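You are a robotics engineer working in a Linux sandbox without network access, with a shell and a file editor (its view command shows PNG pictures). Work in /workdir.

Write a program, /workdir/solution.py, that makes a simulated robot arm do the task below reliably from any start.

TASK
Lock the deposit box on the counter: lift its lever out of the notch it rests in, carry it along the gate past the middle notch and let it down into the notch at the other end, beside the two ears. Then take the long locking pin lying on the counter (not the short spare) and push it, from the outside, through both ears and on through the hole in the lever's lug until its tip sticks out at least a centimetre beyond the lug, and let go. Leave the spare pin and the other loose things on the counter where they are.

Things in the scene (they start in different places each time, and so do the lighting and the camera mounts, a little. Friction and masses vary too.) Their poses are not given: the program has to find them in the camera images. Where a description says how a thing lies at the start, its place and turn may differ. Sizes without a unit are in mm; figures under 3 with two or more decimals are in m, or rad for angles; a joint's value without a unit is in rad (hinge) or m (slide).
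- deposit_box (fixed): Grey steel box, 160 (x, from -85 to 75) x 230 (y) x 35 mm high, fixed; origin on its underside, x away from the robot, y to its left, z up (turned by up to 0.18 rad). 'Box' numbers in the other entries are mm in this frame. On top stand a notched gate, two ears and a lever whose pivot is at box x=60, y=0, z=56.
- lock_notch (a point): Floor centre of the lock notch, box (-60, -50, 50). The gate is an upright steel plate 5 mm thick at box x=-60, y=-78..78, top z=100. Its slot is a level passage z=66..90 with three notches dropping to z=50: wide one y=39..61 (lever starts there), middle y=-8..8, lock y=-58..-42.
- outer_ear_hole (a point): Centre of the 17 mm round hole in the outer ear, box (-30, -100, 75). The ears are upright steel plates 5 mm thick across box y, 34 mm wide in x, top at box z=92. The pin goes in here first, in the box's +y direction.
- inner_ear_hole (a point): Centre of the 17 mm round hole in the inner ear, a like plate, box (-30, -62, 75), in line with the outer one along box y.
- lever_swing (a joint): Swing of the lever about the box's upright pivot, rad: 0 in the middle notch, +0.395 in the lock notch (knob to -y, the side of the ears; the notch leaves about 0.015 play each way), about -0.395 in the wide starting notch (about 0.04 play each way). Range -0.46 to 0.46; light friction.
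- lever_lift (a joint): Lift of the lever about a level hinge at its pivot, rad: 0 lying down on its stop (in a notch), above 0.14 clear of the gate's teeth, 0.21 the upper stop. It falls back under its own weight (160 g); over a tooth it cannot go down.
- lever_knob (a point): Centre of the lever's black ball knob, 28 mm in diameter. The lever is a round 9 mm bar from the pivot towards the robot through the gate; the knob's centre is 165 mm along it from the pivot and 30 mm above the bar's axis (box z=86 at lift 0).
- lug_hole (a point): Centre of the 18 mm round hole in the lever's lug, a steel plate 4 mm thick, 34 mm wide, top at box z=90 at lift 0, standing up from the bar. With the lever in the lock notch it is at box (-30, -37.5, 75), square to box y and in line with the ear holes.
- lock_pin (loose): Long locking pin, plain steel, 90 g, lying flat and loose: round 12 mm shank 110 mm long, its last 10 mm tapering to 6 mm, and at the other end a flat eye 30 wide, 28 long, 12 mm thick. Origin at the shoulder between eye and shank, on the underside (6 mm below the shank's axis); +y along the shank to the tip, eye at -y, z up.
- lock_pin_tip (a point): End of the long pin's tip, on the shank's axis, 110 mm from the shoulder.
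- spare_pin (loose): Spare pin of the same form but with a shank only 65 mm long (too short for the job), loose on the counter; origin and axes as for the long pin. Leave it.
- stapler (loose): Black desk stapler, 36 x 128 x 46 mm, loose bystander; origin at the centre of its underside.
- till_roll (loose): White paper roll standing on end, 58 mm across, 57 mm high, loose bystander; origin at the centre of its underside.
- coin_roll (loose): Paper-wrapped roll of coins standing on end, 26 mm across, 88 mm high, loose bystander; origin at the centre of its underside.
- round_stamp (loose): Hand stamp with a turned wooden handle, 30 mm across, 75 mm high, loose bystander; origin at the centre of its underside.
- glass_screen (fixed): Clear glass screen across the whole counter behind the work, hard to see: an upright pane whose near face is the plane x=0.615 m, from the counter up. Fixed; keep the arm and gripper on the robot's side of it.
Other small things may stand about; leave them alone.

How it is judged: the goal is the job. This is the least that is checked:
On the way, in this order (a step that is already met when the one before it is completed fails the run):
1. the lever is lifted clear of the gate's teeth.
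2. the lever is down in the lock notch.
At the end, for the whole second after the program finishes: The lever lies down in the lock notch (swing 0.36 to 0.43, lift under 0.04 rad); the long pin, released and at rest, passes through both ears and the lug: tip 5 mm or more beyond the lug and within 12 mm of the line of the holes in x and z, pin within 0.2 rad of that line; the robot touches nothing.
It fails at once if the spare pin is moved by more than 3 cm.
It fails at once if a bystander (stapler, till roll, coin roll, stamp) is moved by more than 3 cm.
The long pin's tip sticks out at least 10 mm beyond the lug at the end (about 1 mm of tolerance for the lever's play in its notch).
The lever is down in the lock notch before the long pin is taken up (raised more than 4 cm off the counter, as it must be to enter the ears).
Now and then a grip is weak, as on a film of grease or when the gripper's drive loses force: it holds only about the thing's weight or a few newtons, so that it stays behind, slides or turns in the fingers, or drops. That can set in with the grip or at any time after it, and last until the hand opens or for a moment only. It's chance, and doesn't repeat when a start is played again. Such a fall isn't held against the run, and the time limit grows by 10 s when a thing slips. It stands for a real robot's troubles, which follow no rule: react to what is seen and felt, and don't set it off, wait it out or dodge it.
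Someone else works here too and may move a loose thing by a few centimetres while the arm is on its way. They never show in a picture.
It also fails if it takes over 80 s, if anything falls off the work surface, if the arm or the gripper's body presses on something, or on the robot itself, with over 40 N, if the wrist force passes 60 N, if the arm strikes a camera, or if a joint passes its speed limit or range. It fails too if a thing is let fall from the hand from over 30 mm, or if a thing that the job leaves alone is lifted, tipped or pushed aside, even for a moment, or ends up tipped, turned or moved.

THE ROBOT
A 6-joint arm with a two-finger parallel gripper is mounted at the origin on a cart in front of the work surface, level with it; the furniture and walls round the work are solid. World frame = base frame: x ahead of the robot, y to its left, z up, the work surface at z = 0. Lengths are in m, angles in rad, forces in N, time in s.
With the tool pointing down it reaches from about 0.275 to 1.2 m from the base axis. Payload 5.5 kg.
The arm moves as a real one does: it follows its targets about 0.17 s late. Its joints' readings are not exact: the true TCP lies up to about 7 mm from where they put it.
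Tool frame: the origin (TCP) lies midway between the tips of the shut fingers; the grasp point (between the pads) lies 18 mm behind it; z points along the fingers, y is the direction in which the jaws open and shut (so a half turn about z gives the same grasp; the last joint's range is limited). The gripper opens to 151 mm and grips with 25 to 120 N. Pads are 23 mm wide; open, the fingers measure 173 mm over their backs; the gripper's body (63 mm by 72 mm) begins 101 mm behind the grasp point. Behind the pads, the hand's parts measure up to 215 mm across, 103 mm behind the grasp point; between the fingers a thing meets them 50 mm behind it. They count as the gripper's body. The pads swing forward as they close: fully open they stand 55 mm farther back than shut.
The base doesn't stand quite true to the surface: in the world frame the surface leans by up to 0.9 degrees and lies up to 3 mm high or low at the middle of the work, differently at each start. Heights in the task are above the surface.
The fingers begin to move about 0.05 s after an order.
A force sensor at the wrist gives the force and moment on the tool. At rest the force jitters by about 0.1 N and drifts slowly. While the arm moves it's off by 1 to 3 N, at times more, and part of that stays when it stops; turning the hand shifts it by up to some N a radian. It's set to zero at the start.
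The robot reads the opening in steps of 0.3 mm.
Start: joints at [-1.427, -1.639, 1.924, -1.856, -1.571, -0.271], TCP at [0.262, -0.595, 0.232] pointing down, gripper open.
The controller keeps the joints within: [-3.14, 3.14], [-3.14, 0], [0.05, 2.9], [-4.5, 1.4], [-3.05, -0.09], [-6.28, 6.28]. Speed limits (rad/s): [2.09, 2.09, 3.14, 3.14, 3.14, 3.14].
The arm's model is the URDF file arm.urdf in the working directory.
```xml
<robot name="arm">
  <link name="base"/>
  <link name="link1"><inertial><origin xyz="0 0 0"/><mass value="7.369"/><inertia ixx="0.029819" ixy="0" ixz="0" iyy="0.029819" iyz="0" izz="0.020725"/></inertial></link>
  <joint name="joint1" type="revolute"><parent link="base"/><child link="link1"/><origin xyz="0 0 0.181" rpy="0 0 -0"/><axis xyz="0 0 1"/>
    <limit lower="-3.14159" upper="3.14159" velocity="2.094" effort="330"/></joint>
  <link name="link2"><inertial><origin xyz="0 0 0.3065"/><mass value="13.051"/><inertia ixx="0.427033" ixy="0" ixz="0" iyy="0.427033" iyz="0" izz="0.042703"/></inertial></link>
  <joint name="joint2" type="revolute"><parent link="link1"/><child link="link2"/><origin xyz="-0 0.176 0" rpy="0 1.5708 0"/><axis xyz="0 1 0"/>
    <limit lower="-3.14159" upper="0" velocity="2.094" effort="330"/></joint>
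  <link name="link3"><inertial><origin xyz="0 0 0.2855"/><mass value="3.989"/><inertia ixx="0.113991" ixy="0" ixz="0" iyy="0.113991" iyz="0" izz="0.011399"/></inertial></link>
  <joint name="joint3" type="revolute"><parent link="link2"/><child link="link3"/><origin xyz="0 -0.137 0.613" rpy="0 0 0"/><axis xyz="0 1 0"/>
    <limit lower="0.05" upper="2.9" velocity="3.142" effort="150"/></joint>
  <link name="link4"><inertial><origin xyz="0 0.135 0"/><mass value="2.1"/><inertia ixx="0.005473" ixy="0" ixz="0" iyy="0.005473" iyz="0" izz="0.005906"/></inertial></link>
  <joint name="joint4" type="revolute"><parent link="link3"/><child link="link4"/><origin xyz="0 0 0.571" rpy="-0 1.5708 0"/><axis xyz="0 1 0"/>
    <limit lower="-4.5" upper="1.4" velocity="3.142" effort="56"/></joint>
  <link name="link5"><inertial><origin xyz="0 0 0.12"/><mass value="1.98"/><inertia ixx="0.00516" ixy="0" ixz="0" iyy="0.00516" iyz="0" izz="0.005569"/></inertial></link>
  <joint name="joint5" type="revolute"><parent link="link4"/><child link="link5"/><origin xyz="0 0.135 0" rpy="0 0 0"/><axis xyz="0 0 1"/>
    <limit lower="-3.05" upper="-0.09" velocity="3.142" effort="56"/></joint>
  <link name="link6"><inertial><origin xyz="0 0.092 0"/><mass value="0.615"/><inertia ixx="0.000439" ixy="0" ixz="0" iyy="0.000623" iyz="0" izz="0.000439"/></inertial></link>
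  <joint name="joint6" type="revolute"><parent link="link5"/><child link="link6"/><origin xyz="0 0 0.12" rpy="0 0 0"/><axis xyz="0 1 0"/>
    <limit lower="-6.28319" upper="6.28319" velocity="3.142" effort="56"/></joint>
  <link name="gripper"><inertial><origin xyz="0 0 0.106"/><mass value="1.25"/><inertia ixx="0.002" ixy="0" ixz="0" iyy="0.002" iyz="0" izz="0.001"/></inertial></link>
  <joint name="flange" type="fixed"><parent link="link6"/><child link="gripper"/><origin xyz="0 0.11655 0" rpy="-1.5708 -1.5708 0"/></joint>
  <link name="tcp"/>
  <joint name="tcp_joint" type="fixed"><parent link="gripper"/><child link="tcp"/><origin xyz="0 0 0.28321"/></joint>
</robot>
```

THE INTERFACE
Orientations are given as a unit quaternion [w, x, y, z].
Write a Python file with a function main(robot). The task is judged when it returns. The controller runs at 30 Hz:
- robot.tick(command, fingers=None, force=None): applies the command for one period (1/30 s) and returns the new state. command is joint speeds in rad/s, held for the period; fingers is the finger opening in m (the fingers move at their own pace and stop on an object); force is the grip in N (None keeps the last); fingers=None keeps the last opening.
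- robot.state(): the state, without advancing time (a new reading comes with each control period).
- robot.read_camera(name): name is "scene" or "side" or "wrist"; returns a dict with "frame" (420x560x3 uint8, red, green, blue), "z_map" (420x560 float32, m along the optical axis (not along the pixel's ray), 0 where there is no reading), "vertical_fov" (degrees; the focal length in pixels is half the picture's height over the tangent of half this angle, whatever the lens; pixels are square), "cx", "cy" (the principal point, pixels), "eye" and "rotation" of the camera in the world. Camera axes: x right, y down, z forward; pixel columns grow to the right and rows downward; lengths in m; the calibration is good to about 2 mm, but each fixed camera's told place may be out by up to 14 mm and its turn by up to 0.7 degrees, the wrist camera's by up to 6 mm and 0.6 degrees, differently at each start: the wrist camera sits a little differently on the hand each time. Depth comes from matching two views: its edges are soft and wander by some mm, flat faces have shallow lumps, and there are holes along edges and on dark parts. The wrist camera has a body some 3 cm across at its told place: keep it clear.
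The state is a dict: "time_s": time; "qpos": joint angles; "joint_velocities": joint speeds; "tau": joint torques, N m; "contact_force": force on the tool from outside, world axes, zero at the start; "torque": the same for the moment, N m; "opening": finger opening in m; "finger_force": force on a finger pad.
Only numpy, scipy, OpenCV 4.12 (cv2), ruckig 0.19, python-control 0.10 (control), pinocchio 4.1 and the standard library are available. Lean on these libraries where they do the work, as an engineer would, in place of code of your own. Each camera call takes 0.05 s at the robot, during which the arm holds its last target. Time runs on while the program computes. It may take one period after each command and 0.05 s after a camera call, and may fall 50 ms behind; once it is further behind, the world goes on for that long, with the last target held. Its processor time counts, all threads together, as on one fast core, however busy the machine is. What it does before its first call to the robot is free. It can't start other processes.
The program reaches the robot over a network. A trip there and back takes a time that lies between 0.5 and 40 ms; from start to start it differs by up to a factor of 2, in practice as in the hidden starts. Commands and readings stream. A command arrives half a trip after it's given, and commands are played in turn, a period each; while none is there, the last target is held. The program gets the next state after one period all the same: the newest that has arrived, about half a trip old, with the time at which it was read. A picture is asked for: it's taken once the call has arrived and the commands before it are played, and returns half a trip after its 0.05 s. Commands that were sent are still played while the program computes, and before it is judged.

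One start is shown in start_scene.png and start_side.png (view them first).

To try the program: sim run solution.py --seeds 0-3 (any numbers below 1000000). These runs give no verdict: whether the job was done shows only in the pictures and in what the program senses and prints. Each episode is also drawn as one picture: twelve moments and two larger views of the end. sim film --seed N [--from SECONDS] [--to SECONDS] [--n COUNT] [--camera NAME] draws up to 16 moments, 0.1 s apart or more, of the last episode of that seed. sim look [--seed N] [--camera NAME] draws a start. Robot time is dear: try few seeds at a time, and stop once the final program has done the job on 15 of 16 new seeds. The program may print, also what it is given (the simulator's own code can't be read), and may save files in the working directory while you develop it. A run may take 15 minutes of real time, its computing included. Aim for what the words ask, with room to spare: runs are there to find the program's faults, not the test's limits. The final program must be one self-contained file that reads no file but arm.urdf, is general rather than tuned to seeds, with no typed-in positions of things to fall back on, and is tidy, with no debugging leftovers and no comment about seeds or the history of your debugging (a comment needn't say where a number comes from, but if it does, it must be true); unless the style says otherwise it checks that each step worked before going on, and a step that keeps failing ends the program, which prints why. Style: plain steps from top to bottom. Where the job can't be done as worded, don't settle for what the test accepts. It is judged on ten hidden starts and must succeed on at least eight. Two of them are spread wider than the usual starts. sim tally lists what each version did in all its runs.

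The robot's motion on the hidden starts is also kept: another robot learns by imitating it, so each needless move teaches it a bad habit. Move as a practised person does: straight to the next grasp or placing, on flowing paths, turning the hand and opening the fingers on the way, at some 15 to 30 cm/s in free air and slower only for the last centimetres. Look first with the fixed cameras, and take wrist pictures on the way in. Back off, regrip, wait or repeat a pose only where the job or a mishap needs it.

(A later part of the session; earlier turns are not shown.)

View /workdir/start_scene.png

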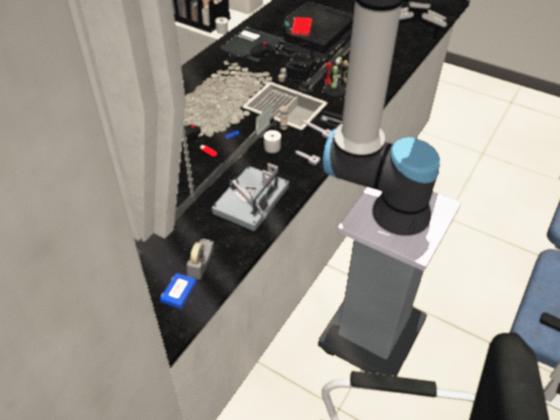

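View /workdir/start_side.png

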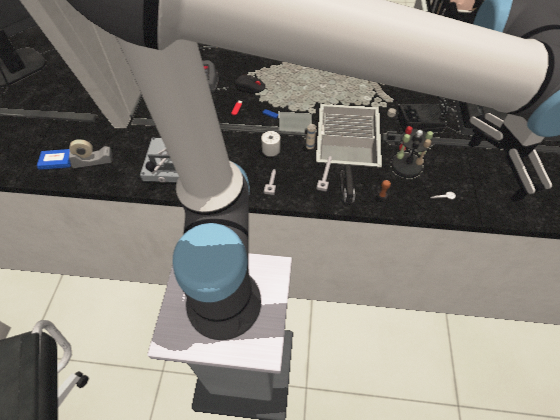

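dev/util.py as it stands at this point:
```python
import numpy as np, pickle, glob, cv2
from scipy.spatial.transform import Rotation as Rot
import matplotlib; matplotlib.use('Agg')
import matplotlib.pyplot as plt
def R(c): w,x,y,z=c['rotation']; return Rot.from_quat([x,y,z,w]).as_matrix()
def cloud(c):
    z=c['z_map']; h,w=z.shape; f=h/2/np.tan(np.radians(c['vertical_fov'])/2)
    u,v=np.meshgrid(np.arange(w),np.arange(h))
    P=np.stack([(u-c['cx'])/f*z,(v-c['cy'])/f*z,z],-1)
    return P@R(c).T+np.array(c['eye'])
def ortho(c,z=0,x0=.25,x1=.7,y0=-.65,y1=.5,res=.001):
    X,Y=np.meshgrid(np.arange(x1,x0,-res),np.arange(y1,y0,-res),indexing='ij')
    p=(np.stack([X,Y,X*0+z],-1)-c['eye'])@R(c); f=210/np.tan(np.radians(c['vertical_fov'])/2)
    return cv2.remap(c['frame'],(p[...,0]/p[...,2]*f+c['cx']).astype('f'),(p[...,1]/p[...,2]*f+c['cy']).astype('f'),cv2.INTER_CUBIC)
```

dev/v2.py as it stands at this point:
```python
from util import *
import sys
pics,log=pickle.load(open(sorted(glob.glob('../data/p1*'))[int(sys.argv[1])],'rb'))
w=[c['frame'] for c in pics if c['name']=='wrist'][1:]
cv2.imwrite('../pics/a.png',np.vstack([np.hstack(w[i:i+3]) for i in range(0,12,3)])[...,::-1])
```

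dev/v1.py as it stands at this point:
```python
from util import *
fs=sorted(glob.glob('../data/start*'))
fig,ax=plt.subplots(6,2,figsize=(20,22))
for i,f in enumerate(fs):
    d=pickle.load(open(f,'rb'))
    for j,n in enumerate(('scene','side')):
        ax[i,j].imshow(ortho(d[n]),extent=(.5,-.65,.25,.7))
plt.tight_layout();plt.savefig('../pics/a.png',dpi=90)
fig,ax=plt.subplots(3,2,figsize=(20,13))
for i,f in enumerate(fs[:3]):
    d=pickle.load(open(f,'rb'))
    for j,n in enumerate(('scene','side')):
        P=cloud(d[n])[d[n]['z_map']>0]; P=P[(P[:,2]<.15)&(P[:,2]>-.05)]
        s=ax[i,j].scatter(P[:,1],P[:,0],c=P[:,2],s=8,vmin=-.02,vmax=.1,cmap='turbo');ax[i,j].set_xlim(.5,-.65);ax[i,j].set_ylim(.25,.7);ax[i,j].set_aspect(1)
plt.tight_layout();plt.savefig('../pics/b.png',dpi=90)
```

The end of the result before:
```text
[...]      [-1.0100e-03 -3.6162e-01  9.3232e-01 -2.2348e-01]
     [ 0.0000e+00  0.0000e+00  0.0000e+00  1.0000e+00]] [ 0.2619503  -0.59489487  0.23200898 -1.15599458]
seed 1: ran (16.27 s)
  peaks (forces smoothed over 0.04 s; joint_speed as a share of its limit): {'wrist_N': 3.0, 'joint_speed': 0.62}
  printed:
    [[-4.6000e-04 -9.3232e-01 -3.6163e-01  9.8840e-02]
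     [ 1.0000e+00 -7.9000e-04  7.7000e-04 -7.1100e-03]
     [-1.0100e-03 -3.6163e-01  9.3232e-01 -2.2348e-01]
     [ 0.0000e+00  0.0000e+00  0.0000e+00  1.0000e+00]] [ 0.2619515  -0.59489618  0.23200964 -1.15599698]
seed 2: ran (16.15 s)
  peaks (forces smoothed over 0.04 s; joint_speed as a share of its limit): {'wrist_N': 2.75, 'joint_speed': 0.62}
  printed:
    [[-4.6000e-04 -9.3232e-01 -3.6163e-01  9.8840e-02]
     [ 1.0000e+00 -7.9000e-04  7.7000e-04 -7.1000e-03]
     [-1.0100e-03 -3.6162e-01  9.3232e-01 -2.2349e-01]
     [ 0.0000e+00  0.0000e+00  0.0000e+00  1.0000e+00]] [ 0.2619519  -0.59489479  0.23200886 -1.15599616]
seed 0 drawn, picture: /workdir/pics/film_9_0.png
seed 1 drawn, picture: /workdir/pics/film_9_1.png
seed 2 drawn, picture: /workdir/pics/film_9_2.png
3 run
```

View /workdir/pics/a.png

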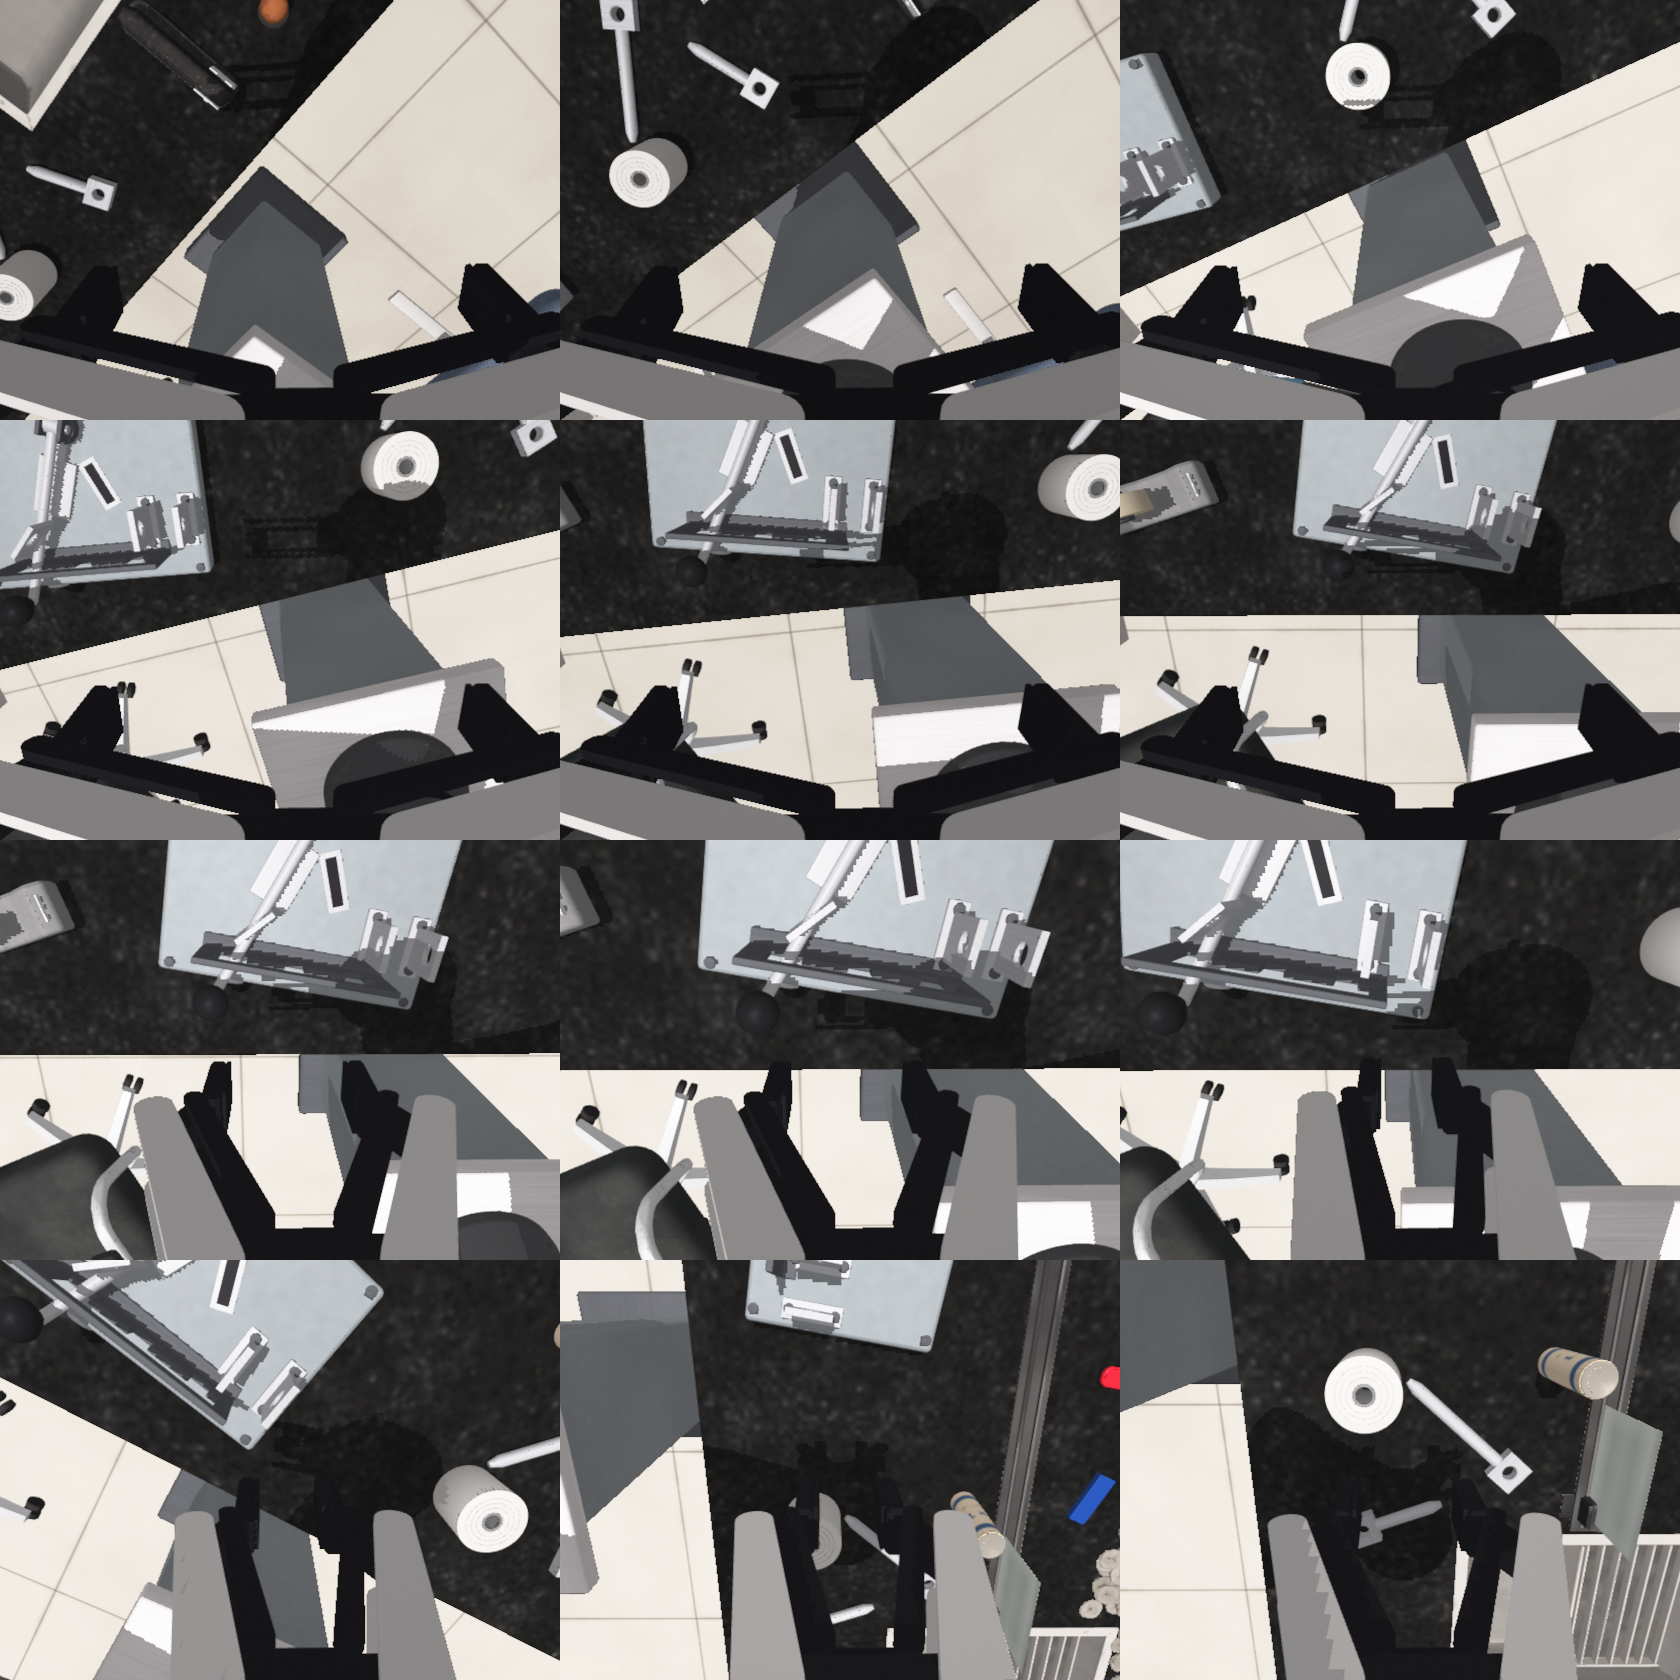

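```bash
cd /workdir/dev; cat > v3.py <<'E'
from util import *
fs=sorted(glob.glob('../data/p1*'))
fig,ax=plt.subplots(3,3,figsize=(21,16))
for i,f in enumerate(fs):
    pics,log=pickle.load(open(f,'rb')); w=[c for c in pics if c['name']=='wrist']
    c=w[8]; ax[i,0].imshow(c['frame']); P=cloud(c); z=np.where(c['z_map']>0,P[...,2],np.nan)
    ax[i,1].imshow(z,vmin=-.01,vmax=.11,cmap='turbo')
    c=w[12]; P=cloud(c); z=np.where(c['z_map']>0,P[...,2],np.nan)
    ax[i,2].imshow(z,vmin=-.015,vmax=.025,cmap='turbo')
plt.tight_layout();plt.savefig('../pics/a.png',dpi=90)
fig,ax=plt.subplots(4,3,figsize=(20,12))
for i,f in enumerate(fs):
    pics,log=pickle.load(open(f,'rb'))
    t=np.array([s['time_s'] for q,s in log]); Q=np.array([q for q,s in log]); 
    ax[0,i].plot(t,Q-np.array([s['qpos'] for q,s in log]))
    ax[1,i].plot(t,[s['contact_force'] for q,s in log])
    ax[2,i].plot(t,[s['opening'] for q,s in log])
    ax[3,i].plot(t,[s['joint_velocities'] for q,s in log])
    print(np.round(Q[-1]-log[-1][1]['qpos'],5), np.round(np.diff(t)[np.diff(t)>.04],3))
plt.tight_layout();plt.savefig('../pics/b.png',dpi=80)
pics,log=pickle.load(open(fs[1],'rb')); w=[c for c in pics if c['name']=='wrist']
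cv2.imwrite('../pics/c.png',cv2.resize(np.vstack([w[5]['frame'][:200],w[8]['frame'][:240]]),None,fx=3,fy=3,interpolation=cv2.INTER_CUBIC)[...,::-1])
E
python3 v3.py
```

View /workdir/pics/a.png

View /workdir/pics/b.png

View /workdir/pics/c.png

View /workdir/pics/film_9_0.png

```text
[-3.00e-05 -4.00e-05  2.00e-05  2.00e-05  0.00e+00  1.51e-03] [0.125 0.117 0.125 0.117 0.125 0.117 0.117 0.125 0.117 0.125 0.117 0.125]
[-2.00e-05 -3.00e-05  2.00e-05  2.00e-05  0.00e+00  1.26e-03] [0.108 0.1   0.1   0.108 0.1   0.1   0.108 0.1   0.108 0.1   0.1   0.108]
[-3.00e-05 -3.00e-05  2.00e-05  2.00e-05  0.00e+00  1.38e-03] [0.108 0.117 0.117 0.108 0.108 0.108 0.117 0.108 0.108 0.108 0.117 0.117]
```

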